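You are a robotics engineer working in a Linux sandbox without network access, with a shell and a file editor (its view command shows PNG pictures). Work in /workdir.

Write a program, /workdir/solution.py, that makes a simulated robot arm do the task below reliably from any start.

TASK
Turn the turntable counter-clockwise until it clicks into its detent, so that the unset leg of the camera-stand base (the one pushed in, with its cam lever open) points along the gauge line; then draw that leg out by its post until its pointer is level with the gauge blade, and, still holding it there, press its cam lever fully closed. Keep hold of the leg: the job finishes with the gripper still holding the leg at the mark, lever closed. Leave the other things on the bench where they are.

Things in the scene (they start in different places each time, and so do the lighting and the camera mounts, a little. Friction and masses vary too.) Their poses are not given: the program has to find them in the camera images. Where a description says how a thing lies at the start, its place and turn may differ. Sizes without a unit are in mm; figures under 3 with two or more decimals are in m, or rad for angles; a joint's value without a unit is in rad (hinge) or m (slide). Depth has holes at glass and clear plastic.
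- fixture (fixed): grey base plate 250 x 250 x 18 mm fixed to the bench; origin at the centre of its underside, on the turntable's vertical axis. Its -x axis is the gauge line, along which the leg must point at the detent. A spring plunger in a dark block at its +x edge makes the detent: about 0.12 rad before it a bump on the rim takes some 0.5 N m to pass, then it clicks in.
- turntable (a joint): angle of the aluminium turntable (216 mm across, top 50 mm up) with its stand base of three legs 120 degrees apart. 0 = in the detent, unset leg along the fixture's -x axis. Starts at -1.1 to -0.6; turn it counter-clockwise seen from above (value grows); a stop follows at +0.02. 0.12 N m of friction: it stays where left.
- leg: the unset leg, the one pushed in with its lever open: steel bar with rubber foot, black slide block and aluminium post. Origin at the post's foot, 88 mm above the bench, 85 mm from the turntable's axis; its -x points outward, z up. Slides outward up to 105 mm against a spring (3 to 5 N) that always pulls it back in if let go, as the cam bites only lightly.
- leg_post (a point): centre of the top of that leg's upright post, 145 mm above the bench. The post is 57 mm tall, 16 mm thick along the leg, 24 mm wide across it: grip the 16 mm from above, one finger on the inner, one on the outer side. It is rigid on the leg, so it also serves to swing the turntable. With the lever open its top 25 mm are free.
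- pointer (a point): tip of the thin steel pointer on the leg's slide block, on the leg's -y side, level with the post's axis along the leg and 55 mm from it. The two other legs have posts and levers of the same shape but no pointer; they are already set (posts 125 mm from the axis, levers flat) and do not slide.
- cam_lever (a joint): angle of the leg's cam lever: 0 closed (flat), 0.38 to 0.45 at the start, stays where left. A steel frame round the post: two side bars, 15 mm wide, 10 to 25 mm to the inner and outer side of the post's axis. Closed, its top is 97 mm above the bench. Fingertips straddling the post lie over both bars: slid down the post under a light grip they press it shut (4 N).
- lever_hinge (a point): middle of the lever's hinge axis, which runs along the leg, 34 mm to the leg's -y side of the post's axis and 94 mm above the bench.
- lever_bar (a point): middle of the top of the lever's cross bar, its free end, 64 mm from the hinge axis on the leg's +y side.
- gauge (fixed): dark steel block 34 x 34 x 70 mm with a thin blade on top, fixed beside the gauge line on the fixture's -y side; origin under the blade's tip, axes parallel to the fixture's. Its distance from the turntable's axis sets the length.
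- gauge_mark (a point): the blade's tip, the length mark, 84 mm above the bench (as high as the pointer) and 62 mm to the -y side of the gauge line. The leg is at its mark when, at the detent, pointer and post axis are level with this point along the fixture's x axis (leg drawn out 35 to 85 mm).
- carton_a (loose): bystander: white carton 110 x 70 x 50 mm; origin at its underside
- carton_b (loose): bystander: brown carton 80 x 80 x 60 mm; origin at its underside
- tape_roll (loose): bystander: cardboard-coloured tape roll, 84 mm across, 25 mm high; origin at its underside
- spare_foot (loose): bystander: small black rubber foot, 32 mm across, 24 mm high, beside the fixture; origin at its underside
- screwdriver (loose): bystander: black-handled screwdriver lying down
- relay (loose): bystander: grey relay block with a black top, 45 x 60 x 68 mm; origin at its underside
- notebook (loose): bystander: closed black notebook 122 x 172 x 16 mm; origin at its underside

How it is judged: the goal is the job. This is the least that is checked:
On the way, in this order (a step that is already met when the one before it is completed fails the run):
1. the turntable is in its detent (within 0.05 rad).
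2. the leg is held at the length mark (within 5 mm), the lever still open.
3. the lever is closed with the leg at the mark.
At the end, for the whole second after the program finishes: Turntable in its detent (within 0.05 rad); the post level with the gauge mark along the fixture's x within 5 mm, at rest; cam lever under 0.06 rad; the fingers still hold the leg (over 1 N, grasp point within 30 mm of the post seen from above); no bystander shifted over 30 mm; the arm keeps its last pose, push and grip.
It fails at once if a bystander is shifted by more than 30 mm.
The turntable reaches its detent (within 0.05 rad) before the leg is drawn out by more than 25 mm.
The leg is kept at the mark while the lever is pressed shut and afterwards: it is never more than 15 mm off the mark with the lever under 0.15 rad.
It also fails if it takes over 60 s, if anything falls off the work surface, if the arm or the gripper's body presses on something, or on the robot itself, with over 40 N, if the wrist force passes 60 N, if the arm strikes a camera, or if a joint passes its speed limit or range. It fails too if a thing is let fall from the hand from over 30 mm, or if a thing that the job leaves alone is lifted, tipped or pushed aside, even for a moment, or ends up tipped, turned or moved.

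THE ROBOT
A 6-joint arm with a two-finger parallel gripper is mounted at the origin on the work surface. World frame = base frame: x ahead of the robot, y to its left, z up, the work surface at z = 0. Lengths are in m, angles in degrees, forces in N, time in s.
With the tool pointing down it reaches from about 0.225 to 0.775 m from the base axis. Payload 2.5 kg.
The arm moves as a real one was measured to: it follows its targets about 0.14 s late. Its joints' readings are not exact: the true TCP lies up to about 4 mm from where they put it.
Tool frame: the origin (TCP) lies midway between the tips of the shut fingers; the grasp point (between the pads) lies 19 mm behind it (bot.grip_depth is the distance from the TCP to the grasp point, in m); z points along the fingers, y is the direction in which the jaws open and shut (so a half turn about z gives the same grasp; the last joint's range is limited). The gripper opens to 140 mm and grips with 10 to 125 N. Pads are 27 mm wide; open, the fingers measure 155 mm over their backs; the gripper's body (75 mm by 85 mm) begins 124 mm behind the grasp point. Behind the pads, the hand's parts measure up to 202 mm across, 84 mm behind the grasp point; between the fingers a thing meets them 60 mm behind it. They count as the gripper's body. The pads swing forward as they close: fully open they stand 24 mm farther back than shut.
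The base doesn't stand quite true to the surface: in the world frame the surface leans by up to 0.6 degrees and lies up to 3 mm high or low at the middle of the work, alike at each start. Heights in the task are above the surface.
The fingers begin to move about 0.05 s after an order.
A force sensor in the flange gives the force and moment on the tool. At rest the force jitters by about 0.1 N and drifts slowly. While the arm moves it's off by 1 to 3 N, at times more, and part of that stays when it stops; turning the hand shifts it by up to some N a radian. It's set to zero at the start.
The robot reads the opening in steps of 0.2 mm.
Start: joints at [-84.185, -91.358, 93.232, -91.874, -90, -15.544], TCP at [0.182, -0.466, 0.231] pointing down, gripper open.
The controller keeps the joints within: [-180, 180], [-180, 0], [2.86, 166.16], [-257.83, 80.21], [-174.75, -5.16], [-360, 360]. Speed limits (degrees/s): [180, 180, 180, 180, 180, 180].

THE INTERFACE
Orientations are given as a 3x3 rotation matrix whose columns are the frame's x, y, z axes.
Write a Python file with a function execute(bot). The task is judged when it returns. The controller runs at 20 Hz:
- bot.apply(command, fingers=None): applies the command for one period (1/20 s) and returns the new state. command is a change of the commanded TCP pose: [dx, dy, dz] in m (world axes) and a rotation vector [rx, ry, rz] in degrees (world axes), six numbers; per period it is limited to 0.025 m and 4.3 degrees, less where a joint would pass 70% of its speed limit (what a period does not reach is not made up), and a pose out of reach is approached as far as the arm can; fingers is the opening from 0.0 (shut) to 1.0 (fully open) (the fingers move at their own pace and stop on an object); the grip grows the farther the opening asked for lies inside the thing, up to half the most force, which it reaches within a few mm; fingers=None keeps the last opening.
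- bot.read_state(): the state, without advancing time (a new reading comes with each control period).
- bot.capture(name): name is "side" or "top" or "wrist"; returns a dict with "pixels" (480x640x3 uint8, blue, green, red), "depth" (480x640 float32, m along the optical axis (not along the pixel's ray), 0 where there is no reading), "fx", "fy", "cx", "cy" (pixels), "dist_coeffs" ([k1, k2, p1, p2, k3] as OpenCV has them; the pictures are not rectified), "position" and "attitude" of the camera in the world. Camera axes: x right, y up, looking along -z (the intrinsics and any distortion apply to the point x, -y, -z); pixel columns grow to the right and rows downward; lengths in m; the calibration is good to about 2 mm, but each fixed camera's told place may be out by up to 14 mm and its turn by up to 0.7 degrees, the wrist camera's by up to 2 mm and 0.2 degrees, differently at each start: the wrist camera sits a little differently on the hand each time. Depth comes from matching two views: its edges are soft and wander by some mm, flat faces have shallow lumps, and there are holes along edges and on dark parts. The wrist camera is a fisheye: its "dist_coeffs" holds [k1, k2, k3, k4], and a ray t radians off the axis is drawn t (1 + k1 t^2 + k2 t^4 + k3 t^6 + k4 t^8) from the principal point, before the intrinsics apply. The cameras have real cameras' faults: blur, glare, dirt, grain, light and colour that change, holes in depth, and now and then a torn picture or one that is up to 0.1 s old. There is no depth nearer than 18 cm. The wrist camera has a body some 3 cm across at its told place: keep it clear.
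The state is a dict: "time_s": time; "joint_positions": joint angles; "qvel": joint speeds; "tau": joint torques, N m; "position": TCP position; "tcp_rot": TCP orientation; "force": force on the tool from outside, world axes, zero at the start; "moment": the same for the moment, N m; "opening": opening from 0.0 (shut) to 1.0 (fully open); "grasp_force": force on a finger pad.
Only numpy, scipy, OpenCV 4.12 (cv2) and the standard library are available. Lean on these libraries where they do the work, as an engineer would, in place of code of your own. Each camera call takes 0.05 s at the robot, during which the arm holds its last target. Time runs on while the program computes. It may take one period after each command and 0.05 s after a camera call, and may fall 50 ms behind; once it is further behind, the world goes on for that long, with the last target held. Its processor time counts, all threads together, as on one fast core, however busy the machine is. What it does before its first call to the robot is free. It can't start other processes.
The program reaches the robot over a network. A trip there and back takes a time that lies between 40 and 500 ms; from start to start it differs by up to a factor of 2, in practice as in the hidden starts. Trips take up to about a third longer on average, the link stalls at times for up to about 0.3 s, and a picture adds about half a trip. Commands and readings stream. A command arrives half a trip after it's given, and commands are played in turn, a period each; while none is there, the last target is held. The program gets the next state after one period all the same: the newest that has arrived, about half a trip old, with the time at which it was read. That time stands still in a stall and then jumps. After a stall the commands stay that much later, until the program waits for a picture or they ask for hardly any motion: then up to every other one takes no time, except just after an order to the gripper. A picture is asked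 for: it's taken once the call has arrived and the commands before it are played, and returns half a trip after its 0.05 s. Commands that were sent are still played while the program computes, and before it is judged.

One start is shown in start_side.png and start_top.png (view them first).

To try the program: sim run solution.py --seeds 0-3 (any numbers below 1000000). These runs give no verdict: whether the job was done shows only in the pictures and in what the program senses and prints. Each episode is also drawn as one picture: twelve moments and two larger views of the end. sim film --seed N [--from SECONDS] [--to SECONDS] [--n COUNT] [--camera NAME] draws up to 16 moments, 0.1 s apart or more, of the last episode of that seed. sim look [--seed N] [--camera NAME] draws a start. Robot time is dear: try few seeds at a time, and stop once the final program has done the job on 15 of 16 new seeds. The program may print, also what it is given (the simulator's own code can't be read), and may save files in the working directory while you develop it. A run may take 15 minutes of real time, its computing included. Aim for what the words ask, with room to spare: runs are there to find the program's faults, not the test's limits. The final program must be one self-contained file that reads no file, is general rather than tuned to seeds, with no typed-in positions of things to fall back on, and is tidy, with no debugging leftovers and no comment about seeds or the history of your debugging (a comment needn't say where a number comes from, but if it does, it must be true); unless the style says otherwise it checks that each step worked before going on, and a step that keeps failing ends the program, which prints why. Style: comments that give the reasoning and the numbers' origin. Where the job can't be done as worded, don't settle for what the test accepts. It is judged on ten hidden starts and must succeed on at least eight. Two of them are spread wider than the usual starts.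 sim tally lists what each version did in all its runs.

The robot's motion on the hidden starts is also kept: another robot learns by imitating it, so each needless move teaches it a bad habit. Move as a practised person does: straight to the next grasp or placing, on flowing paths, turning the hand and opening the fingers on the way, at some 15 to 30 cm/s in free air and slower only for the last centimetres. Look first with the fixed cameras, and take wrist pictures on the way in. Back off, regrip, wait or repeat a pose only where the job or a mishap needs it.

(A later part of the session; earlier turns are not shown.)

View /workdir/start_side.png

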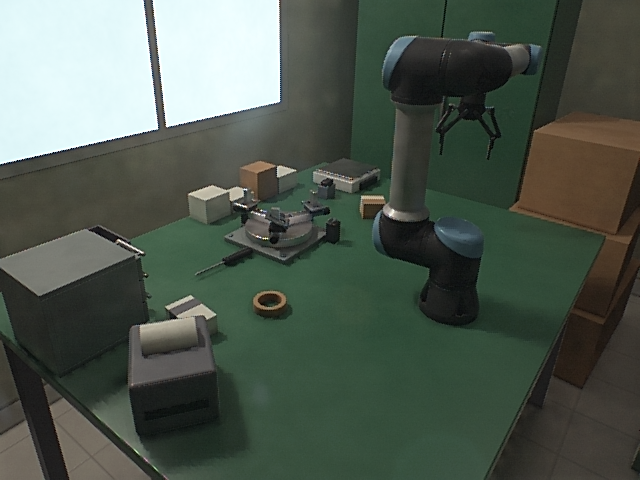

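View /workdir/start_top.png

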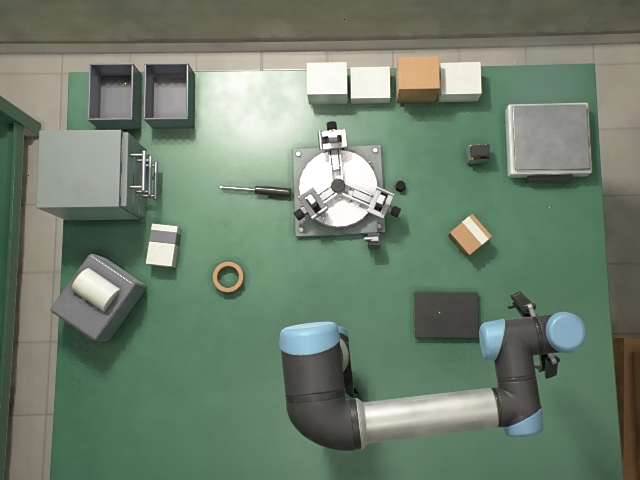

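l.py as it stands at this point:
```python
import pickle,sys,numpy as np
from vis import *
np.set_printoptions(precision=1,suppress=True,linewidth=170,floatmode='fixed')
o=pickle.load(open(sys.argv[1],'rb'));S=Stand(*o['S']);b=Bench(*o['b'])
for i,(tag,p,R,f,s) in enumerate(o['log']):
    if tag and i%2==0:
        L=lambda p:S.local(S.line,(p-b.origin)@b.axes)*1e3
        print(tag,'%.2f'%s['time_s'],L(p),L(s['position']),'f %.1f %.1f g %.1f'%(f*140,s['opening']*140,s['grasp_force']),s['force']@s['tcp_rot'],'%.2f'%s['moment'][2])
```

```bash
cd /workdir; cat > solution.py <<'E'
"""Set the unset leg of a camera-stand base to the gauge and lock it.

One grasp on the leg's post does the whole job: swing the turntable into its
detent, draw the leg out to the blade, and slide the fingertips down the post
to press the cam lever shut.

The top camera finds the stand roughly. The wrist camera then measures it by
fitting the outline of its parts to the steps in the depth picture (colour is
not used: it ranges from nearly black to burnt out). Detent and length are read
as differences within one picture, so the errors of the joints and of the
camera's mount drop out of them.

Lengths are in m and angles in rad. Places are in the bench's frame, which is
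the world frame tipped and lifted to lie on the bench.
"""
from typing import NamedTuple

import cv2
import numpy as np
from scipy import ndimage
from scipy.interpolate import BPoly
from scipy.optimize import least_squares
from scipy.spatial.transform import Rotation

MM = 1e-3
PERIOD = 0.05
THIRD = 2 * np.pi / 3
UP = np.array([0.0, 0.0, 1.0])
TRIES = 3

# Sizes from the task's description.
PLATE_HALF, PLATE_TOP = 125 * MM, 18 * MM
DISC_RADIUS, DISC_TOP = 108 * MM, 50 * MM
POST_IN, POST_SET = 85 * MM, 125 * MM       # from the axis: unset leg, set legs
POST_THICK, POST_TOP = 16 * MM, 145 * MM
LEVER_HALF, LEVER_TOP = 25 * MM, 97 * MM
GAUGE_HALF, GAUGE_TOP = 17 * MM, 70 * MM
STROKE = 140 * MM

# Sizes the description leaves out, measured in wrist depth pictures.
RAIL_HALF, RAIL_TOP = 16.5 * MM, 73 * MM    # the channel in which a leg slides
HINGE_EDGE = 39.5 * MM                      # from the leg's line to the back of the hinge
GAUGE_SIDE = 90 * MM                        # from the gauge line to the middle of the block

# Finger openings. On the post the grip was measured to grow by 11 N per mm of squeeze.
OPEN = POST_THICK + 24 * MM                 # 12 mm of room on either side
FIRM = POST_THICK - 2 * MM                  # 22 N; the bump takes 0.62 N m / 85 mm = 7 N
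LIGHT = POST_THICK + 0.2 * MM

# Wide open (0.45 rad) the lever stands 120 mm high under the pads' far edge.
GRIP_HEIGHT = 127 * MM
# Off its inner stop the slide takes up any error in the swing's centre. 25 mm are allowed.
SWING_FLOAT = 8 * MM

# What is accepted without another correction: about half the task's 0.05 rad and 5 mm.
DETENT_TOLERANCE = 0.025
MARK_TOLERANCE = 2.5 * MM


class Failure(Exception):
    """A step did not work; the message says why."""


def spin(angle):
    """Rotation about the vertical."""
    return Rotation.from_rotvec(angle * UP).as_matrix()


class Bench(NamedTuple):
    """The bench's frame in the world."""
    origin: np.ndarray
    axes: np.ndarray

    def from_world(self, points):
        return (points - self.origin) @ self.axes


class Stand(NamedTuple):
    """Fixture, turntable and gauge. Directions point away from the turntable's axis."""
    x: float        # the turntable's axis
    y: float
    leg: float      # direction of the unset leg
    line: float     # direction of the gauge line
    post: float     # distance of the unset leg's post from the axis
    mark: float     # distance of the blade from the axis, along the gauge line

    def point(self, direction, out, side, height):
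        """The place `out` from the axis along `direction` and `side` counter-clockwise of it."""
        return [self.x, self.y, 0] + spin(direction) @ [out, side, height]

    def local(self, direction, points):
        """The inverse of point(): out, side and height of the points."""
        return ((points - [self.x, self.y, 0]) @ spin(direction)).T


# ---------------------------------------------------------------- seeing

def fit_bench(points):
    """Fit a plane to the low points within the arm's reach, most of which are bare bench."""
    near = (abs(points[:, 2]) < 60 * MM) & (points[:, 0] > 0.2) & (np.hypot(*points[:, :2].T) < 0.9)
    points = points[near][::7]
    if len(points) < 500:
        raise Failure("the bench is not in the picture")
    design = np.c_[points[:, :2], np.ones(len(points))]
    above = points[:, 2] - np.percentile(points[:, 2], 40)
    for band in (20 * MM, 10 * MM, 6 * MM):     # narrowing sheds the plate and the notebook
        flat = abs(above) < band
        plane = np.linalg.lstsq(design[flat], points[flat, 2], rcond=None)[0]
        above = points[:, 2] - design @ plane
    lean = Rotation.align_vectors([[-plane[0], -plane[1], 1]], [UP])[0]
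    return Bench(plane[2] * UP, lean.as_matrix())


class View:
    """A depth picture as points in the bench's frame and as a picture of heights."""

    def __init__(self, shot, bench=None):
        self.lens = cv2.fisheye if len(shot["dist_coeffs"]) == 4 else cv2
        self.intrinsics = (np.array([[shot["fx"], 0, shot["cx"]], [0, shot["fy"], shot["cy"]], [0, 0, 1]]),
                           np.asarray(shot["dist_coeffs"], float))
        valid = shot["depth"] > 0
        pixels = np.argwhere(valid)[:, None, ::-1].astype(float, order="C")
        if not len(pixels):
            raise Failure("the picture has no depth")
        rays = np.c_[self.lens.undistortPoints(pixels, *self.intrinsics)[:, 0], np.ones(len(pixels))]
        attitude = np.asarray(shot["attitude"]) * [1, -1, -1]      # to OpenCV's camera axes
        world = (rays * shot["depth"][valid, None]) @ attitude.T + shot["position"]

        self.bench = bench or fit_bench(world)
        self.points = self.bench.from_world(world)
        self.eye = self.bench.from_world(shot["position"])
        self.attitude = self.bench.axes.T @ attitude

        # The thin holes along edges are bridged from their neighbours; wide ones stay NaN.
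        heights = np.zeros(valid.shape, np.float32)
        heights[valid] = self.points[:, 2]
        weight = cv2.GaussianBlur(valid.astype(np.float32), (0, 0), 1.0)
        bridged = cv2.GaussianBlur(heights, (0, 0), 1.0) / np.where(weight > 0.05, weight, np.nan)
        self.heights = np.where(valid, heights, bridged)

    def height_towards(self, points):
        """The height of whatever the camera sees when it looks towards each point."""
        seen = (points.reshape(-1, 1, 3) - self.eye) @ self.attitude
        pixels = self.lens.projectPoints(seen, np.zeros(3), np.zeros(3), *self.intrinsics)[0][:, 0]
        heights = ndimage.map_coordinates(self.heights, pixels.T[::-1], order=1, cval=np.nan)
        return heights.reshape(points.shape[:-1])


# The top camera's height map: cells of about two of its pixels, over the bench ahead of the arm.
MAP_CELL, MAP_CORNER, MAP_SHAPE = 5 * MM, np.array([0.1, -0.6]), (180, 240)
TEMPLATE_HALF = 32      # cells; takes in the set legs' levers


def stand_template(direction):
    """The stand's height map with the unset leg along `direction`, as blurred as it looks from the top."""
    grid = np.arange(-TEMPLATE_HALF, TEMPLATE_HALF + 1) * MAP_CELL
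    place = grid[:, None] + 1j * grid
    # The plate's turn is not known yet, so it is drawn as a circle of the same area.
    heights = np.select([abs(place) < DISC_RADIUS, abs(place) < 141 * MM], [DISC_TOP, PLATE_TOP])
    for k, post in enumerate((POST_IN, POST_SET, POST_SET)):
        turned = place * np.exp(-1j * (direction + k * THIRD))
        out, side = turned.real, abs(turned.imag)
        heights[(out > 0) & (out < post + 50 * MM) & (side < RAIL_HALF)] = RAIL_TOP
        heights[(abs(out - post) < LEVER_HALF) & (side < HINGE_EDGE)] = LEVER_TOP
        heights[(abs(out - post) < 10 * MM) & (side < 13 * MM)] = POST_TOP
    return cv2.GaussianBlur(heights.astype(np.float32), (0, 0), 1.2)


def locate(view, templates):
    """Axis and unset leg from the top view, to some cm; the gauge's values are left at zero."""
    cells = np.round((view.points[:, :2] - MAP_CORNER) / MAP_CELL).astype(int)
    inside = ((cells >= 0) & (cells < MAP_SHAPE)).all(axis=1)
    index = np.ravel_multi_index(cells[inside].T, MAP_SHAPE)

    def gather(values):
        return cv2.GaussianBlur(np.bincount(index, values, np.prod(MAP_SHAPE)).reshape(MAP_SHAPE), (0, 0), 0.8)

    heights = gather(np.clip(view.points[inside, 2], 0, 0.2)) / (gather(np.ones(len(index))) + 1e-6)
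    matches = []
    for direction, template in templates.items():
        scores = cv2.matchTemplate(heights.astype(np.float32), template, cv2.TM_CCOEFF_NORMED)
        _, score, _, corner = cv2.minMaxLoc(scores)
        matches.append((score, direction, corner[::-1]))
    score, direction, corner = max(matches)
    if score < 0.75:        # the stand was measured to score about 0.94
        raise Failure(f"nothing on the bench looks like the stand (best match {score:.2f})")
    x, y = MAP_CORNER + (np.array(corner) + TEMPLATE_HALF) * MAP_CELL
    return Stand(x, y, leg=direction, line=0.0, post=POST_IN, mark=0.0)


class Outline(NamedTuple):
    """Samples, 3 mm apart, along the edges of the stand's top faces."""
    part: np.ndarray
    place: np.ndarray       # x, y
    normal: np.ndarray      # pointing off the face
    top: np.ndarray         # height of the face
    level: np.ndarray       # a height part of the way down to what lies beside it


def outline(stand):
    pieces = []

    def add(part, direction, places, normals, top, level):
        turn, count = spin(direction)[:2, :2].T, len(places)
        pieces.append((np.full(count, part), places @ turn + [stand.x, stand.y], normals @ turn,
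                       np.full(count, top), np.full(count, level)))

    def edge(part, direction, middle, normal, half, top, level):
        along = np.linspace(-half, half, round(half / (1.5 * MM)) + 1)
        places = middle + np.outer(along, [-normal[1], normal[0]])
        add(part, direction, places, np.tile(normal, (len(along), 1)), top, level)

    around = np.arange(0, 2 * np.pi, 3 * MM / DISC_RADIUS)
    ring = np.c_[np.cos(around), np.sin(around)]
    add("turntable", 0, DISC_RADIUS * ring, ring, DISC_TOP, 34 * MM)
    # Edges stop short of the corners, which depth rounds off.
    sides = np.array([(1, 0), (-1, 0), (0, 1), (0, -1)])
    for side in sides:
        edge("plate", stand.line, PLATE_HALF * side, side, PLATE_HALF - 8 * MM, PLATE_TOP, 9 * MM)
    for side in sides[:3]:      # the blade overhangs the fourth
        edge("gauge" if side[0] else "gauge back", stand.line, GAUGE_HALF * side + [stand.mark, GAUGE_SIDE],
             side, GAUGE_HALF - 3 * MM, GAUGE_TOP, 42 * MM)
    # Of a lever only the hinge end is used: it hardly rises, and the fingers do not hide it.
    for k, post in enumerate((stand.post, POST_SET, POST_SET)):
        direction = stand.leg + k * THIRD
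        # The channel is bare between the hub and the lever.
        middle, half = (60 * MM, 28 * MM) if k else (45 * MM, 12 * MM)
        for sign in (1, -1):
            edge("legs", direction, [middle, sign * RAIL_HALF], [0, sign], half, RAIL_TOP, 62 * MM)
            edge("legs", direction, [post + sign * 15 * MM, HINGE_EDGE], [0, 1], 7 * MM, LEVER_TOP, 70 * MM)
            edge("legs" if k else "lever", direction, [post + sign * LEVER_HALF, 26 * MM], [sign, 0],
                 9 * MM, LEVER_TOP, 70 * MM)
    return Outline(*map(np.concatenate, zip(*pieces)))


def find_edges(view, model, reach):
    """For each sample the nearest step in depth within `reach` along its normal, and whether to trust it."""
    # Where the camera sees a wall, the height passes `level` on that wall. Elsewhere (far edges,
    # and the levers, which overhang) it does so on the ray that grazes the top edge.
    wall = (np.sum((view.eye[:2] - model.place) * model.normal, axis=1) > 0) & (model.top < LEVER_TOP)
    pitch = 0.5 * MM        # a little under a pixel
    steps = np.arange(-reach, reach, pitch)
    probes = np.empty((len(wall), len(steps), 3))
    probes[..., :2] = model.place[:, None] + steps[:, None] * model.normal[:, None]
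    probes[..., 2] = np.where(wall, model.level, model.top)[:, None]
    over = view.height_towards(probes) - model.level[:, None]
    drops = (over[:, :-1] >= 0) & (over[:, 1:] < 0)
    offset = steps[np.argmin(np.where(drops, abs(steps[:-1]), np.inf), axis=1)] + pitch / 2
    found = model.place + offset[:, None] * model.normal
    # The step is this part's own only if the part's face lies just behind it.
    behind = view.height_towards(np.c_[found - 4 * MM * model.normal, model.top])
    return found, drops.any(axis=1) & (abs(behind - model.top) < 9 * MM)


def fit(view, guess, reach):
    """Move the outline onto the edges near it. Also returns the part of each sample that then fits."""
    found, trusted = find_edges(view, outline(guess), reach)

    def gaps_mm(values):
        model = outline(Stand(*values))
        return np.sum((found - model.place) * model.normal, axis=1)[trusted] / MM

    # A faint pull towards the guess keeps a value in place when none of its edges was found.
    values = least_squares(lambda v: np.r_[gaps_mm(v), 10 * (v - guess)], guess,
                           loss="soft_l1", x_scale="jac", ftol=1e-3).x
    return Stand(*values), outline(guess).part[trusted][abs(gaps_mm(values)) < 3]


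def measure(view, guess):
    """Fit the stand to a wrist view, starting from a guess that is good to about a cm."""
    stand, _ = fit(view, guess, 12 * MM)
    stand, parts = fit(view, stand, 4 * MM)
    # About a third of the samples that a clear picture yields.
    for part, least in (("plate", 50), ("turntable", 30), ("legs", 20), ("gauge", 6), ("lever", 4)):
        if np.sum(parts == part) < least:
            raise Failure(f"the wrist camera cannot make out the {part}")
    return stand


def survey(view, rough):
    """Measure the stand in the first wrist view, picking up post, plate and gauge by their heights."""
    def require(mask, thing):
        if mask.sum() < 30:
            raise Failure(f"the wrist camera does not see the {thing}")
        return mask

    # The top camera may be 14 mm + 0.7 degrees x 2.1 m = 40 mm out; the next post is 183 mm away.
    out, side, height = rough.local(rough.leg, view.points)
    post = require((np.hypot(out - POST_IN, side) < 80 * MM) & (abs(height - POST_TOP) < 5 * MM), "post")
    x, y, _ = np.median(view.points[post], axis=0) - spin(rough.leg) @ [POST_IN, 0, 0]
    stand = rough._replace(x=x, y=y)

    # The plate's corners give its turn up to a quarter turn. That is enough, as the gauge
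    # line lies less than a quarter turn counter-clockwise of the leg.
    out, side, height = stand.local(stand.leg, view.points)
    radius = np.hypot(out, side)
    corners = require((radius > 140 * MM) & (radius < 175 * MM) & (abs(height - PLATE_TOP) < 3 * MM), "plate")
    turn = np.angle(-np.exp(4j * np.arctan2(side, out)[corners]).sum()) / 4 % (np.pi / 2)
    stand, _ = fit(view, stand._replace(line=stand.leg + turn), 15 * MM)

    # The mark lies 120 to 170 mm out; the window leaves room around that.
    out, side, height = stand.local(stand.line, view.points)
    gauge = require((abs(side - GAUGE_SIDE) < GAUGE_HALF) & (out > 90 * MM) & (out < 210 * MM)
                    & (abs(height - GAUGE_TOP) < 7 * MM), "gauge")
    return measure(view, stand._replace(post=POST_IN, mark=np.median(out[gauge])))


# ---------------------------------------------------------------- moving

# The hand points down with its jaws along its heading. With the heading outward along the
# leg, the wrist camera hangs over the pointer's side and looks straight down on the blade.
HAND_DOWN = np.array([[0.0, 1, 0], [1, 0, 0], [0, 0, -1]])
# The arm is 0.14 s late and a picture may be 0.1 s old.
SETTLE = 0.25
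# The slowest answer to an order: 0.67 s of trip, a 0.3 s stall, and the fingers' own travel.
PATIENCE = 1.5


class Arm:
    """Keeps the commanded place, heading and opening, so that motion never waits on late readings."""

    def __init__(self, bot):
        self.bot = bot
        self.state = bot.read_state()
        self.bench = Bench(np.zeros(3), np.eye(3))      # until the wrist camera has seen it
        self.sent = np.array(self.state["position"]), np.array(self.state["tcp_rot"])
        self.place = self.sent[0]
        self.heading = np.arctan2(self.sent[1][1, 1], self.sent[1][0, 1]) % (2 * np.pi)
        self.opening = STROKE

    def adopt(self, bench):
        """Work in this bench's frame from now on."""
        self.bench = bench
        self.place = bench.from_world(self.sent[0])

    def reading(self):
        """Where the joints say the fingertips are."""
        return self.bench.from_world(self.state["position"])

    def step(self, place, heading):
        position = self.bench.origin + self.bench.axes @ place
        attitude = self.bench.axes @ spin(heading) @ HAND_DOWN
        turn = Rotation.from_matrix(attitude @ self.sent[1].T).as_rotvec(degrees=True)
        self.state = self.bot.apply(np.r_[position - self.sent[0], turn], self.opening / STROKE)
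        self.sent, self.place, self.heading = (position, attitude), place, heading

    def hold(self, seconds, until=lambda: False):
        """Stay put for at most this long; returns whether `until` came true."""
        for _ in range(round(seconds / PERIOD)):
            self.step(self.place, self.heading)
            if until():
                return True
        return False

    def follow(self, path, seconds, ramp=0.5, force_limit=30):
        """Run along path(0..1) -> (place, heading), easing in and out over `ramp` of the time each.

        The force limit is half the wrist's 60 N, because the news of it comes late.
        """
        count = int(np.ceil(seconds / PERIOD))
        time = (np.arange(count) + 0.5) / count
        speed = np.sin(np.pi / 2 * np.minimum(1, np.minimum(time, 1 - time) / ramp)) ** 2
        for progress in np.minimum(1, np.cumsum(speed) / speed.sum()):
            self.step(*path(progress))
            if np.linalg.norm(self.state["force"]) > force_limit:
                self.step(self.reading(), self.heading)     # take the load off
                raise Failure(f"the hand met more than {force_limit} N on its way")

    def glide(self, places, heading, seconds, ramp=0.5):
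        """Move to the last of `places` on the Bezier curve they span, turning the hand on the way."""
        poses = [np.r_[self.place, self.heading]] + [np.r_[place, heading] for place in places]
        curve = BPoly(np.array(poses)[:, None], [0, 1])
        self.follow(lambda s: (curve(s)[:3], curve(s)[3]), seconds, ramp)

    def holds_post(self):
        return self.state["grasp_force"] > 10 and abs(self.state["opening"] * STROKE - POST_THICK) < 3 * MM

    def look(self, camera, read):
        """Return read(picture), taking another picture if one cannot be read."""
        if camera == "wrist":
            self.hold(SETTLE)
        for _ in range(TRIES - 1):
            try:
                return read(self.bot.capture(camera))
            except Failure:
                continue
        return read(self.bot.capture(camera))


# ---------------------------------------------------------------- the job

def inspect(arm, expected):
    return arm.look("wrist", lambda shot: measure(View(shot, arm.bench), expected))


def approach(arm, rough):
    """Travel to just short of the post and measure the stand from there."""
    def read(shot):
        view = View(shot)
        return survey(view, rough), view.bench

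    # This lies on the way in, and the camera sees 260 mm to the side of the leg from it:
    # the gauge's far corner is at most 210 mm away, and the top camera may be 40 mm out.
    lookout = rough.point(rough.leg, POST_IN, 50 * MM, POST_TOP + 75 * MM)
    arm.opening = OPEN
    ramp = 0.2
    cruise = max(np.linalg.norm(lookout - arm.place) / 0.3, abs(rough.leg - arm.heading) / 1.1)  # m/s, rad/s
    arm.glide([lookout], rough.leg, cruise / (1 - ramp), ramp)
    stand, bench = arm.look("wrist", read)
    arm.adopt(bench)
    return stand


def grasp(arm, stand):
    """Swoop onto the post and grip it; after a miss, rise and look again."""
    for _ in range(TRIES):
        stand = approach(arm, stand)
        # 2 mm outward, so that the closing fingers ease the leg out rather than jam it on its stop.
        grip = stand.point(stand.leg, POST_IN + 2 * MM, 0, GRIP_HEIGHT)
        above = grip + 50 * MM * UP
        arm.glide([above, grip], stand.leg, 1.0)
        arm.hold(0.05)      # with the fingers' own delay, the arm has caught up when they touch
        arm.opening = FIRM
        if arm.hold(PATIENCE, arm.holds_post):
            return stand
        arm.opening = OPEN
        arm.glide([above], stand.leg, 0.7)
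    raise Failure("the fingers do not get hold of the post")


def swing(arm, stand, turn, draw):
    """Carry the post `turn` round the axis and `draw` outward, keeping the pads flat on it."""
    out, side, height = stand.local(stand.leg, arm.place)
    heading = arm.heading
    arm.follow(lambda s: (stand.point(stand.leg + s * turn, out + s * draw, side, height), heading + s * turn),
               0.4 + abs(turn), ramp=0.4)


def turn_to_detent(arm, stand):
    for _ in range(TRIES):
        swing(arm, stand, stand.line - stand.leg, POST_IN + SWING_FLOAT - stand.post)
        stand = inspect(arm, stand._replace(leg=stand.line, post=POST_IN + SWING_FLOAT))
        if not arm.holds_post():
            raise Failure("the post slipped from the fingers during the swing")
        if abs(stand.line - stand.leg) < DETENT_TOLERANCE:
            return stand
    raise Failure(f"the turntable stays {stand.leg - stand.line:+.3f} rad off its detent")


def at_mark(arm, stand):
    """The hand's place that brings the pointer level with the blade."""
    return arm.place + spin(stand.line) @ [stand.mark - stand.post, 0, 0]


def draw_to_mark(arm, stand):
    for _ in range(TRIES):
        arm.glide([at_mark(arm, stand)], arm.heading, 0.4 + abs(stand.mark - stand.post) / 0.12)
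        # The grip is eased for the lever before looking, so that any shift it causes is seen.
        arm.opening = LIGHT
        stand = inspect(arm, stand._replace(post=stand.mark))
        if abs(stand.mark - stand.post) < MARK_TOLERANCE:
            return stand
    raise Failure(f"the leg stays {(stand.post - stand.mark) / MM:+.1f} mm off the mark")


def press_lever(arm, stand):
    rest = arm.state["force"][2]
    target = at_mark(arm, stand)
    arm.glide([target, np.r_[target[:2], LEVER_TOP + 2 * MM]], arm.heading, 1.0, 0.3)
    for _ in range(100):
        if arm.state["force"][2] - rest > 22:
            break
        arm.step(np.r_[target[:2], min(arm.place[2], max(arm.place[2] - 0.2 * MM, arm.reading()[2] - 2.2 * MM))], arm.heading)
    arm.hold(0.5)
    arm.opening = FIRM
    arm.hold(0.5)
    return inspect(arm, stand._replace(post=stand.mark))


def execute(bot):
    # Made before the first call to the robot, while time is free.
    templates = {direction: stand_template(direction) for direction in np.radians(np.arange(0, 360, 5))}
    arm = Arm(bot)
    try:
        stand = arm.look("top", lambda shot: locate(View(shot), templates))
        for step in (grasp, turn_to_detent, draw_to_mark, press_lever):
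            stand = step(arm, stand)
    except Failure as failure:
        print(f"Stopped: {failure}.")
E
cat > wrap.py <<'E'

import pickle, collections
_execute=execute;_measure=measure
_O={'log':[],'w':[],'fits':[]}
def measure(view,guess):
    s=_measure(view,guess);_O['S']=tuple(s);_O['b']=tuple(view.bench);_O['fits'].append(tuple(s))
    print('fit c %.4f %.4f line %.3f ang %.4f post %.1f mark %.1f err %.1f'%(s.x,s.y,s.line,s.leg-s.line,s.post*1e3,s.mark*1e3,(s.post-s.mark)*1e3));return s
class _P:
    def __init__(s,b): s.b=b
    def read_state(s):
        st=s.b.read_state()
        if not hasattr(s,'p'): s.p=st['position'].copy()
        return st
    def apply(s,c,f=None):
        st=s.b.apply(c,f);s.p=s.p+c[:3];_O['log'].append((str(len(_O['w'])),s.p,None,f,st));return st
    def capture(s,n):
        c=s.b.capture(n)
        if n=='top':_O['top']=c
        else:_O['w'].append(c)
        return c
def execute(bot):
    try:_execute(_P(bot))
    finally:
        n='d/s_%d.pkl'%int(abs(_O['top']['position'][0])*1e6);print(n);pickle.dump(_O,open(n,'wb'))
E
cat solution.py wrap.py > dev.py; sim run dev.py --seeds 0-1; for f in d/s_*; do python3 l.py $f | grep -E '^[3-9]'; echo; done
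```

```text
seed 0: ran (18.2 s, 0.27 s of it while the program computed)
  peaks (forces smoothed over 0.04 s; joint_speed as a share of its limit): {'wrist_N': 26.19, 'joint_speed': 0.45}
  printed:
    fit c 0.6191 0.0496 line 2.765 ang -0.8196 post 84.0 mark 128.2 err -44.2
    fit c 0.6166 0.0507 line 2.774 ang -0.0099 post 93.1 mark 127.8 err -34.7
    fit c 0.6167 0.0510 line 2.769 ang -0.0013 post 127.6 mark 127.6 err 0.0
    fit c 0.6164 0.0510 line 2.771 ang 0.0134 post 126.7 mark 127.8 err -1.1
    d/s_146185.pkl
seed 1: ran (17.82 s, 0.24 s of it while the program computed)
  peaks (forces smoothed over 0.04 s; joint_speed as a share of its limit): {'wrist_N': 30.19, 'joint_speed': 0.4}
  printed:
    fit c 0.6283 0.0374 line 3.514 ang -0.8136 post 85.1 mark 154.2 err -69.2
    fit c 0.6264 0.0376 line 3.524 ang -0.0083 post 91.4 mark 154.2 err -62.8
    fit c 0.6260 0.0382 line 3.518 ang 0.0097 post 153.8 mark 154.0 err -0.2
    fit c 0.6257 0.0382 line 3.520 ang 0.0180 post 153.3 mark 154.1 err -0.7
    d/s_117805.pkl
seed 0 drawn, picture: /workdir/pics/film_11_0.png
seed 1 drawn, picture: /workdir/pics/film_11_1.png
2 run
3 8.84 [155.7   1.3 127.0] [154.9   1.2 127.4] f 16.2 16.3 g 2.5 [-1.5 -5.5 -2.6] 0.07
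3 8.93 [155.7   1.3 126.8] [154.9   1.2 127.4] f 16.2 16.3 g 2.5 [-1.4 -5.3 -2.4] 0.06
3 9.02 [155.7   1.3 125.7] [154.9   1.3 127.4] f 16.2 16.3 g 2.5 [-1.5 -5.5 -2.4] 0.07
3 9.12 [155.8   1.3 123.4] [154.9   1.2 127.4] f 16.2 16.3 g 2.5 [-1.9 -5.2 -2.4] 0.07
3 9.24 [155.8   1.3 120.0] [154.9   1.3 127.4] f 16.2 16.3 g 2.4 [-1.8 -5.2 -3.3] 0.07
3 9.33 [155.8   1.3 115.4] [154.9   1.4 127.1] f 16.2 16.3 g 2.3 [-1.4 -5.0 -4.7] 0.05
3 9.40 [155.8   1.3 109.7] [154.9   1.4 126.4] f 16.2 16.3 g 2.3 [-0.9 -4.9 -4.4] 0.05
3 9.47 [155.8   1.3 103.5] [154.9   1.5 125.1] f 16.2 16.3 g 2.3 [-0.1 -5.1 -5.1] 0.06
3 9.62 [155.8   1.3  99.7] [154.9   1.5 120.5] f 16.2 16.3 g 2.5 [ 0.0 -5.2 -6.0] 0.06
3 9.74 [155.8   1.3  99.0] [154.9   1.6 115.1] f 16.2 16.3 g 3.6 [-0.3 -4.9 -8.4] 0.05
3 9.82 [155.8   1.3  99.0] [154.9   1.6 110.6] f 16.2 16.3 g 4.8 [ -1.3  -4.2 -10.9] 0.07
3 9.93 [155.8   1.3  99.0] [154.7   1.7 104.9] f 16.2 16.3 g 7.2 [ -1.7  -4.4 -14.9] 0.11
3 10.03 [155.8   1.3  99.0] [154.6   1.8 102.0] f 16.2 16.3 g 8.3 [ -1.6  -4.1 -17.0] 0.13
3 10.12 [155.8   1.3  99.0] [154.5   1.8 100.9] f 16.2 16.3 g 8.7 [ -1.5  -4.2 -18.0] 0.14
3 10.19 [155.8   1.3  98.6] [154.5   1.9 100.6] f 16.2 16.3 g 8.9 [ -1.8  -4.7 -18.8] 0.15
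3 10.32 [155.8   1.3  98.4] [154.4   1.9 100.6] f 16.2 16.3 g 9.1 [ -1.4  -4.4 -19.2] 0.15
3 10.39 [155.8   1.3  98.4] [154.4   1.9 100.6] f 16.2 16.3 g 9.1 [ -1.5  -4.3 -19.0] 0.16
3 10.49 [155.8   1.3  98.4] [154.4   1.9 100.5] f 16.2 16.3 g 9.3 [ -1.6  -4.3 -20.2] 0.16
3 10.63 [155.8   1.3  98.2] [154.4   2.0 100.2] f 16.2 16.3 g 9.5 [ -1.6  -4.9 -19.7] 0.16
3 10.73 [155.8   1.3  97.9] [154.4   1.9 100.0] f 16.2 16.3 g 9.5 [ -1.4  -4.8 -20.0] 0.16
3 10.83 [155.8   1.3  97.8] [154.4   1.9 100.0] f 16.2 16.3 g 9.6 [ -1.1  -4.8 -19.6] 0.17
3 10.92 [155.8   1.3  97.8] [154.4   1.9 100.0] f 16.2 16.3 g 9.6 [ -1.5  -4.8 -19.7] 0.17
3 11.03 [155.8   1.3  97.7] [154.4   1.9  99.8] f 16.2 16.3 g 9.6 [ -1.8  -4.9 -20.2] 0.17
3 11.12 [155.8   1.3  97.5] [154.4   1.9  99.6] f 16.2 16.3 g 9.7 [ -1.6  -5.0 -20.0] 0.16
3 11.22 [155.8   1.3  97.3] [154.4   1.9  99.5] f 16.2 16.3 g 9.7 [ -1.4  -4.5 -20.1] 0.17
3 11.33 [155.8   1.3  97.3] [154.4   2.0  99.4] f 16.2 16.3 g 9.8 [ -1.6  -4.6 -20.3] 0.16
3 11.42 [155.8   1.3  97.2] [154.4   2.0  99.3] f 16.2 16.3 g 9.8 [ -1.6  -4.6 -20.3] 0.16
3 11.51 [155.8   1.3  97.0] [154.4   2.0  99.1] f 16.2 16.3 g 9.9 [ -1.3  -4.7 -20.4] 0.17
3 11.63 [155.8   1.3  96.9] [154.4   2.0  99.0] f 16.2 16.3 g 9.9 [ -1.6  -4.6 -20.8] 0.16
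3 11.73 [155.8   1.3  96.7] [154.4   2.0  98.9] f 16.2 16.3 g 10.0 [ -1.4  -4.5 -20.3] 0.17
3 11.83 [155.8   1.3  96.7] [154.3   2.0  98.8] f 16.2 16.3 g 10.0 [ -1.4  -4.4 -20.7] 0.17
3 11.93 [155.8   1.3  96.5] [154.3   2.0  98.7] f 16.2 16.3 g 10.1 [ -1.3  -4.4 -20.9] 0.17
3 12.03 [155.8   1.3  96.4] [154.3   2.0  98.5] f 16.2 16.3 g 10.2 [ -1.0  -4.7 -21.1] 0.17
3 12.13 [155.8   1.3  96.3] [154.3   2.0  98.4] f 16.2 16.3 g 10.2 [ -1.3  -4.1 -21.0] 0.17
3 12.22 [155.8   1.3  96.2] [154.3   2.0  98.4] f 16.2 16.3 g 10.2 [ -1.3  -4.7 -21.2] 0.18
3 12.30 [155.8   1.3  96.1] [154.3   2.0  98.3] f 16.2 16.3 g 10.3 [ -1.7  -4.5 -21.5] 0.18
3 12.38 [155.8   1.3  96.0] [154.3   2.0  98.2] f 16.2 16.3 g 10.3 [ -1.2  -4.3 -21.3] 0.18
3 12.47 [155.8   1.3  95.9] [154.3   2.0  98.1] f 16.2 16.3 g 10.4 [ -1.4  -4.2 -21.9] 0.17
3 12.62 [155.8   1.3  95.8] [154.3   2.0  97.9] f 16.2 16.3 g 10.5 [ -1.7  -4.4 -22.0] 0.17
3 12.72 [155.8   1.3  95.7] [154.3   2.0  97.9] f 16.2 16.3 g 10.5 [ -1.7  -4.2 -22.0] 0.18
3 12.83 [155.8   1.3  95.6] [154.3   2.0  97.8] f 16.2 16.3 g 10.6 [ -1.6  -4.1 -22.1] 0.16
3 12.94 [155.8   1.3  95.5] [154.3   2.0  97.6] f 16.2 16.3 g 10.6 [ -1.6  -4.3 -22.3] 0.17
3 13.04 [155.8   1.3  95.4] [154.3   2.0  97.5] f 16.2 16.3 g 10.7 [ -1.7  -4.2 -22.5] 0.17
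3 13.12 [155.8   1.3  95.3] [154.3   2.0  97.5] f 16.2 16.3 g 10.7 [ -1.6  -4.5 -22.5] 0.18
3 13.20 [155.8   1.3  95.2] [154.3   2.0  97.4] f 16.2 16.3 g 10.7 [ -1.4  -3.9 -22.7] 0.17
3 13.32 [155.8   1.3  95.1] [154.3   2.0  97.3] f 16.2 16.3 g 10.8 [ -1.8  -4.5 -22.5] 0.18
3 13.43 [155.8   1.3  95.0] [154.3   2.0  97.2] f 16.2 16.3 g 10.8 [ -1.7  -4.5 -22.5] 0.18
3 13.49 [155.8   1.3  95.0] [154.3   2.0  97.1] f 16.2 16.3 g 10.8 [ -1.9  -4.4 -22.8] 0.18
3 13.63 [155.8   1.3  94.9] [154.3   2.0  97.0] f 16.2 16.3 g 10.9 [ -1.7  -4.0 -22.7] 0.18
3 13.72 [155.8   1.3  94.8] [154.3   2.0  96.9] f 16.2 16.3 g 10.9 [ -2.2  -4.4 -22.7] 0.18
3 13.81 [155.8   1.3  94.7] [154.3   2.0  96.8] f 16.2 16.3 g 10.9 [ -2.0  -4.5 -22.6] 0.19
3 13.93 [155.8   1.3  94.6] [154.3   2.0  96.8] f 16.2 16.3 g 11.0 [ -2.4  -4.4 -22.9] 0.18
3 14.01 [155.8   1.3  94.5] [154.3   2.0  96.7] f 16.2 16.3 g 11.0 [ -2.2  -4.5 -22.7] 0.19
3 14.13 [155.8   1.3  94.4] [154.3   2.0  96.5] f 16.2 16.3 g 11.0 [ -2.5  -4.2 -22.8] 0.18
3 14.20 [155.8   1.3  94.3] [154.3   2.0  96.5] f 16.2 16.3 g 11.1 [ -2.4  -4.7 -23.0] 0.18
3 14.32 [155.8   1.3  94.2] [154.2   2.0  96.4] f 16.2 16.3 g 11.1 [ -2.5  -4.5 -23.2] 0.19
3 14.44 [155.8   1.3  94.1] [154.2   2.0  96.3] f 16.2 16.3 g 11.2 [ -2.6  -4.1 -22.8] 0.18
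3 14.53 [155.8   1.3  94.0] [154.2   2.0  96.2] f 16.2 16.3 g 11.6 [ -2.9  -4.1 -23.8] 0.18
3 14.64 [155.8   1.3  94.0] [154.2   2.0  96.2] f 16.2 16.3 g 11.9 [ -3.4  -4.3 -25.4] 0.18
3 14.71 [155.8   1.3  94.0] [154.1   2.0  96.2] f 16.2 16.3 g 12.1 [ -3.2  -4.4 -25.8] 0.17
3 14.78 [155.8   1.3  94.0] [154.1   2.0  96.2] f 16.2 16.3 g 12.4 [ -3.4  -4.6 -26.0] 0.17
3 14.93 [155.8   1.3  94.0] [154.0   2.0  96.1] f 16.2 16.3 g 12.7 [ -3.7  -4.3 -27.9] 0.17
3 15.03 [155.8   1.3  94.0] [154.0   2.0  96.1] f 16.2 16.3 g 12.8 [ -3.9  -4.3 -28.3] 0.17
3 15.11 [155.8   1.3  94.0] [154.0   2.0  96.1] f 16.2 16.3 g 12.8 [ -3.8  -4.3 -27.8] 0.17
3 15.22 [155.8   1.3  94.0] [154.0   2.0  96.1] f 16.2 16.3 g 12.9 [ -4.0  -4.4 -28.2] 0.17
3 15.31 [155.8   1.3  94.0] [154.0   2.0  96.1] f 14.0 16.3 g 12.9 [ -3.9  -4.5 -28.1] 0.16
3 15.43 [155.8   1.3  94.0] [154.0   2.0  96.1] f 14.0 16.3 g 12.9 [ -3.8  -4.4 -28.5] 0.17
3 15.52 [155.8   1.3  94.0] [153.9   2.0  96.2] f 14.0 15.5 g 34.3 [ -4.9  -4.6 -32.7] 0.58
3 15.63 [155.8   1.3  94.0] [153.9   2.1  96.2] f 14.0 15.5 g 38.4 [ -4.1  -4.5 -29.4] 0.61
3 15.74 [155.8   1.3  94.0] [153.9   2.0  96.2] f 14.0 15.5 g 38.4 [ -4.3  -4.5 -29.7] 0.62
3 15.83 [155.8   1.3  94.0] [153.9   2.0  96.2] f 14.0 15.5 g 38.4 [ -4.3  -4.5 -29.8] 0.61
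3 15.93 [155.8   1.3  94.0] [153.9   2.0  96.2] f 14.0 15.5 g 38.4 [ -4.5  -4.4 -29.4] 0.61

3 9.14 [127.8  -0.1 127.0] [126.9  -0.2 127.6] f 16.2 16.3 g 2.3 [-0.3 -8.4 -3.0] 0.01
3 9.23 [127.8  -0.1 126.8] [126.9  -0.2 127.6] f 16.2 16.3 g 2.3 [ 0.1 -8.5 -2.7] -0.01
3 9.32 [127.7  -0.1 125.7] [126.9  -0.2 127.5] f 16.2 16.3 g 2.3 [-0.1 -8.5 -2.7] 0.00
3 9.43 [127.7  -0.1 123.4] [126.9  -0.2 127.6] f 16.2 16.3 g 2.2 [ 0.2 -8.9 -2.7] -0.01
3 9.53 [127.7  -0.1 120.0] [126.9  -0.3 127.5] f 16.2 16.3 g 2.2 [ 0.2 -8.7 -3.0] -0.01
3 9.62 [127.7  -0.1 115.4] [126.9  -0.2 127.3] f 16.2 16.3 g 2.0 [ 0.2 -8.3 -4.1] -0.00
3 9.68 [127.7  -0.1 109.7] [126.9  -0.2 127.0] f 16.2 16.3 g 2.0 [ 1.4 -8.0 -4.0] -0.01
3 9.78 [127.7  -0.1 103.5] [126.9  -0.2 125.3] f 16.2 16.3 g 2.0 [ 1.2 -7.9 -3.8] -0.00
3 9.92 [127.7  -0.1  99.7] [126.9  -0.2 121.4] f 16.2 16.3 g 2.0 [ 0.7 -7.8 -4.5] -0.01
3 10.03 [127.7  -0.1  99.0] [126.9  -0.2 116.7] f 16.2 16.3 g 2.5 [ 0.4 -6.7 -4.0] -0.01
3 10.12 [127.7  -0.1  99.0] [126.7  -0.4 111.5] f 16.2 16.3 g 3.2 [-1.5 -7.3 -6.9] 0.03
3 10.22 [127.7  -0.1  99.0] [126.7  -0.4 105.9] f 16.2 16.3 g 4.2 [-0.5 -6.9 -8.7] 0.05
3 10.34 [127.7  -0.1  99.0] [126.6  -0.5 101.7] f 16.2 16.3 g 5.6 [ -0.6  -7.2 -11.2] 0.09
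3 10.44 [127.7  -0.1  98.8] [126.6  -0.5 100.5] f 16.2 16.3 g 5.9 [ -1.2  -6.9 -12.4] 0.09
3 10.52 [127.7  -0.1  98.4] [126.5  -0.6 100.3] f 16.2 16.3 g 6.0 [ -1.2  -6.9 -12.3] 0.09
3 10.64 [127.7  -0.1  98.1] [126.5  -0.6 100.3] f 16.2 16.3 g 6.1 [ -0.7  -6.9 -12.5] 0.09
3 10.74 [127.7  -0.1  98.1] [126.5  -0.6 100.2] f 16.2 16.3 g 6.2 [ -0.7  -7.1 -13.2] 0.10
3 10.83 [127.7  -0.1  98.0] [126.4  -0.6 100.1] f 16.2 16.3 g 6.3 [ -0.9  -7.1 -13.2] 0.09
3 10.90 [127.7  -0.1  97.8] [126.4  -0.6  99.9] f 16.2 16.3 g 6.3 [ -1.3  -7.3 -13.4] 0.10
3 11.04 [127.7  -0.1  97.5] [126.4  -0.6  99.5] f 16.2 16.3 g 6.4 [ -1.1  -7.1 -13.1] 0.09
3 11.11 [127.7  -0.1  97.2] [126.4  -0.6  99.4] f 16.2 16.3 g 6.4 [ -1.0  -6.9 -13.0] 0.09
3 11.19 [127.7  -0.1  97.2] [126.4  -0.6  99.3] f 16.2 16.3 g 6.5 [ -1.1  -6.9 -13.1] 0.09
3 11.33 [127.7  -0.1  97.0] [126.4  -0.6  99.0] f 16.2 16.3 g 6.6 [ -0.8  -6.8 -13.1] 0.09
3 11.40 [127.7  -0.1  96.7] [126.4  -0.6  98.8] f 16.2 16.3 g 6.6 [ -0.7  -6.7 -13.7] 0.10
3 11.53 [127.7  -0.1  96.5] [126.4  -0.6  98.6] f 16.2 16.3 g 6.7 [ -0.8  -6.9 -13.4] 0.10
3 11.62 [127.7  -0.1  96.3] [126.4  -0.6  98.5] f 16.2 16.3 g 6.7 [ -0.9  -6.7 -13.9] 0.08
3 11.73 [127.7  -0.1  96.1] [126.4  -0.6  98.2] f 16.2 16.3 g 6.8 [ -1.1  -7.3 -13.6] 0.10
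3 11.80 [127.7  -0.1  95.9] [126.4  -0.6  98.1] f 16.2 16.3 g 6.9 [ -1.2  -7.3 -14.0] 0.11
3 11.94 [127.7  -0.1  95.8] [126.4  -0.6  97.8] f 16.2 16.3 g 7.0 [ -1.5  -7.2 -13.9] 0.10
3 12.03 [127.7  -0.1  95.6] [126.4  -0.6  97.7] f 16.2 16.3 g 7.0 [ -0.8  -7.5 -13.8] 0.10
3 12.14 [127.7  -0.1  95.4] [126.4  -0.6  97.5] f 16.2 16.3 g 7.1 [ -1.1  -7.3 -14.0] 0.10
3 12.20 [127.7  -0.1  95.3] [126.4  -0.6  97.4] f 16.2 16.3 g 7.1 [ -1.2  -7.4 -14.3] 0.11
3 12.32 [127.7  -0.1  95.1] [126.4  -0.6  97.2] f 16.2 16.3 g 7.2 [ -1.3  -6.9 -14.4] 0.10
3 12.43 [127.7  -0.1  94.9] [126.4  -0.6  97.0] f 16.2 16.3 g 7.3 [ -1.3  -6.8 -14.6] 0.11
3 12.52 [127.7  -0.1  94.7] [126.3  -0.6  96.9] f 16.2 16.3 g 7.3 [ -1.3  -7.4 -14.4] 0.10
3 12.63 [127.7  -0.1  94.6] [126.3  -0.7  96.7] f 16.2 16.3 g 7.4 [ -1.3  -7.0 -15.3] 0.11
3 12.72 [127.7  -0.1  94.4] [126.3  -0.7  96.6] f 16.2 16.3 g 7.4 [ -1.5  -7.1 -15.1] 0.11
3 12.83 [127.7  -0.1  94.2] [126.3  -0.7  96.4] f 16.2 16.3 g 7.5 [ -1.4  -7.4 -15.3] 0.11
3 12.92 [127.7  -0.1  94.1] [126.3  -0.7  96.2] f 16.2 16.3 g 7.5 [ -1.1  -7.2 -15.1] 0.11
3 13.01 [127.7  -0.1  94.0] [126.3  -0.7  96.1] f 16.2 16.3 g 7.6 [ -1.1  -7.8 -15.5] 0.11
3 13.13 [127.7  -0.1  93.8] [126.3  -0.7  95.9] f 16.2 16.3 g 7.7 [ -1.3  -7.2 -15.9] 0.12
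3 13.24 [127.7  -0.1  93.6] [126.3  -0.7  95.7] f 16.2 16.3 g 7.7 [ -1.1  -7.4 -15.7] 0.12
3 13.32 [127.7  -0.1  93.5] [126.3  -0.7  95.6] f 16.2 16.3 g 7.8 [ -0.8  -7.7 -15.7] 0.11
3 13.44 [127.7  -0.1  93.3] [126.3  -0.7  95.5] f 16.2 16.3 g 7.8 [ -1.1  -6.8 -15.8] 0.11
3 13.53 [127.7  -0.1  93.2] [126.3  -0.7  95.3] f 16.2 16.3 g 7.9 [ -0.9  -7.2 -16.2] 0.11
3 13.57 [127.7  -0.1  93.1] [126.3  -0.7  95.2] f 16.2 16.3 g 7.9 [ -0.9  -7.2 -15.8] 0.11
3 13.72 [127.7  -0.1  92.9] [126.3  -0.7  95.0] f 16.2 16.3 g 8.0 [ -0.9  -7.0 -16.0] 0.11
3 13.82 [127.7  -0.1  92.8] [126.3  -0.7  94.9] f 16.2 16.3 g 8.0 [ -1.1  -7.2 -16.3] 0.12
3 13.93 [127.7  -0.1  92.6] [126.3  -0.7  94.7] f 16.2 16.3 g 8.1 [ -1.4  -7.1 -16.7] 0.12
3 14.04 [127.7  -0.1  92.5] [126.2  -0.7  94.6] f 16.2 16.3 g 8.1 [ -1.4  -6.9 -16.5] 0.12
3 14.12 [127.7  -0.1  92.4] [126.2  -0.7  94.5] f 16.2 16.3 g 8.2 [ -1.2  -6.9 -16.5] 0.12
3 14.20 [127.7  -0.1  92.2] [126.2  -0.7  94.4] f 16.2 16.3 g 8.2 [ -1.3  -7.1 -16.6] 0.12
3 14.28 [127.7  -0.1  92.1] [126.2  -0.7  94.2] f 16.2 16.3 g 8.3 [ -1.1  -6.8 -16.7] 0.12
3 14.43 [127.7  -0.1  91.9] [126.2  -0.7  94.1] f 16.2 16.3 g 8.4 [ -1.0  -7.1 -16.8] 0.11
3 14.50 [127.7  -0.1  91.8] [126.2  -0.7  94.0] f 16.2 16.3 g 8.6 [ -1.2  -6.9 -17.5] 0.12
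3 14.62 [127.7  -0.1  91.8] [126.1  -0.7  93.9] f 16.2 16.3 g 9.2 [ -0.6  -7.1 -18.3] 0.11
3 14.72 [127.7  -0.1  91.7] [126.1  -0.7  93.8] f 16.2 16.3 g 9.8 [ -0.6  -7.0 -19.7] 0.11
3 14.84 [127.7  -0.1  91.6] [126.0  -0.7  93.8] f 16.2 16.3 g 10.3 [ -0.3  -7.1 -21.2] 0.12
3 14.90 [127.7  -0.1  91.6] [125.9  -0.7  93.8] f 16.2 16.3 g 10.5 [ -0.2  -7.0 -21.8] 0.13
3 15.03 [127.7  -0.1  91.6] [125.8  -0.7  93.8] f 16.2 16.3 g 11.0 [ -0.2  -7.1 -23.0] 0.13
3 15.14 [127.7  -0.1  91.6] [125.8  -0.7  93.7] f 16.2 16.3 g 11.3 [ -0.3  -6.9 -23.5] 0.13
3 15.21 [127.7  -0.1  91.6] [125.8  -0.7  93.7] f 16.2 16.3 g 11.4 [  0.0  -7.0 -23.7] 0.13
3 15.33 [127.7  -0.1  91.6] [125.7  -0.7  93.7] f 16.2 16.3 g 11.5 [ -0.2  -7.2 -24.2] 0.12
3 15.43 [127.7  -0.1  91.6] [125.7  -0.7  93.7] f 16.2 16.3 g 11.5 [ -0.1  -6.9 -24.3] 0.14
3 15.52 [127.7  -0.1  91.6] [125.7  -0.7  93.7] f 16.2 16.3 g 11.5 [  0.4  -7.0 -24.3] 0.12
3 15.64 [127.7  -0.1  91.6] [125.7  -0.7  93.7] f 14.0 16.3 g 11.5 [  0.1  -7.1 -24.2] 0.12
3 15.72 [127.7  -0.1  91.6] [125.7  -0.7  93.7] f 14.0 16.3 g 11.5 [ -0.1  -7.2 -24.2] 0.12
3 15.83 [127.7  -0.1  91.6] [125.7  -0.7  93.7] f 14.0 16.3 g 11.5 [ -0.2  -7.1 -24.4] 0.13
3 15.93 [127.7  -0.1  91.6] [125.6  -0.9  93.9] f 14.0 15.3 g 36.7 [ -2.0  -8.4 -25.6] 0.44
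3 16.02 [127.7  -0.1  91.6] [125.6  -0.9  93.9] f 14.0 15.3 g 36.7 [ -1.6  -8.4 -25.4] 0.44
3 16.10 [127.7  -0.1  91.6] [125.6  -0.9  93.9] f 14.0 15.3 g 36.7 [ -2.0  -8.5 -25.6] 0.44
3 16.23 [127.7  -0.1  91.6] [125.6  -0.9  93.9] f 14.0 15.3 g 36.7 [ -1.8  -8.2 -25.1] 0.44
```

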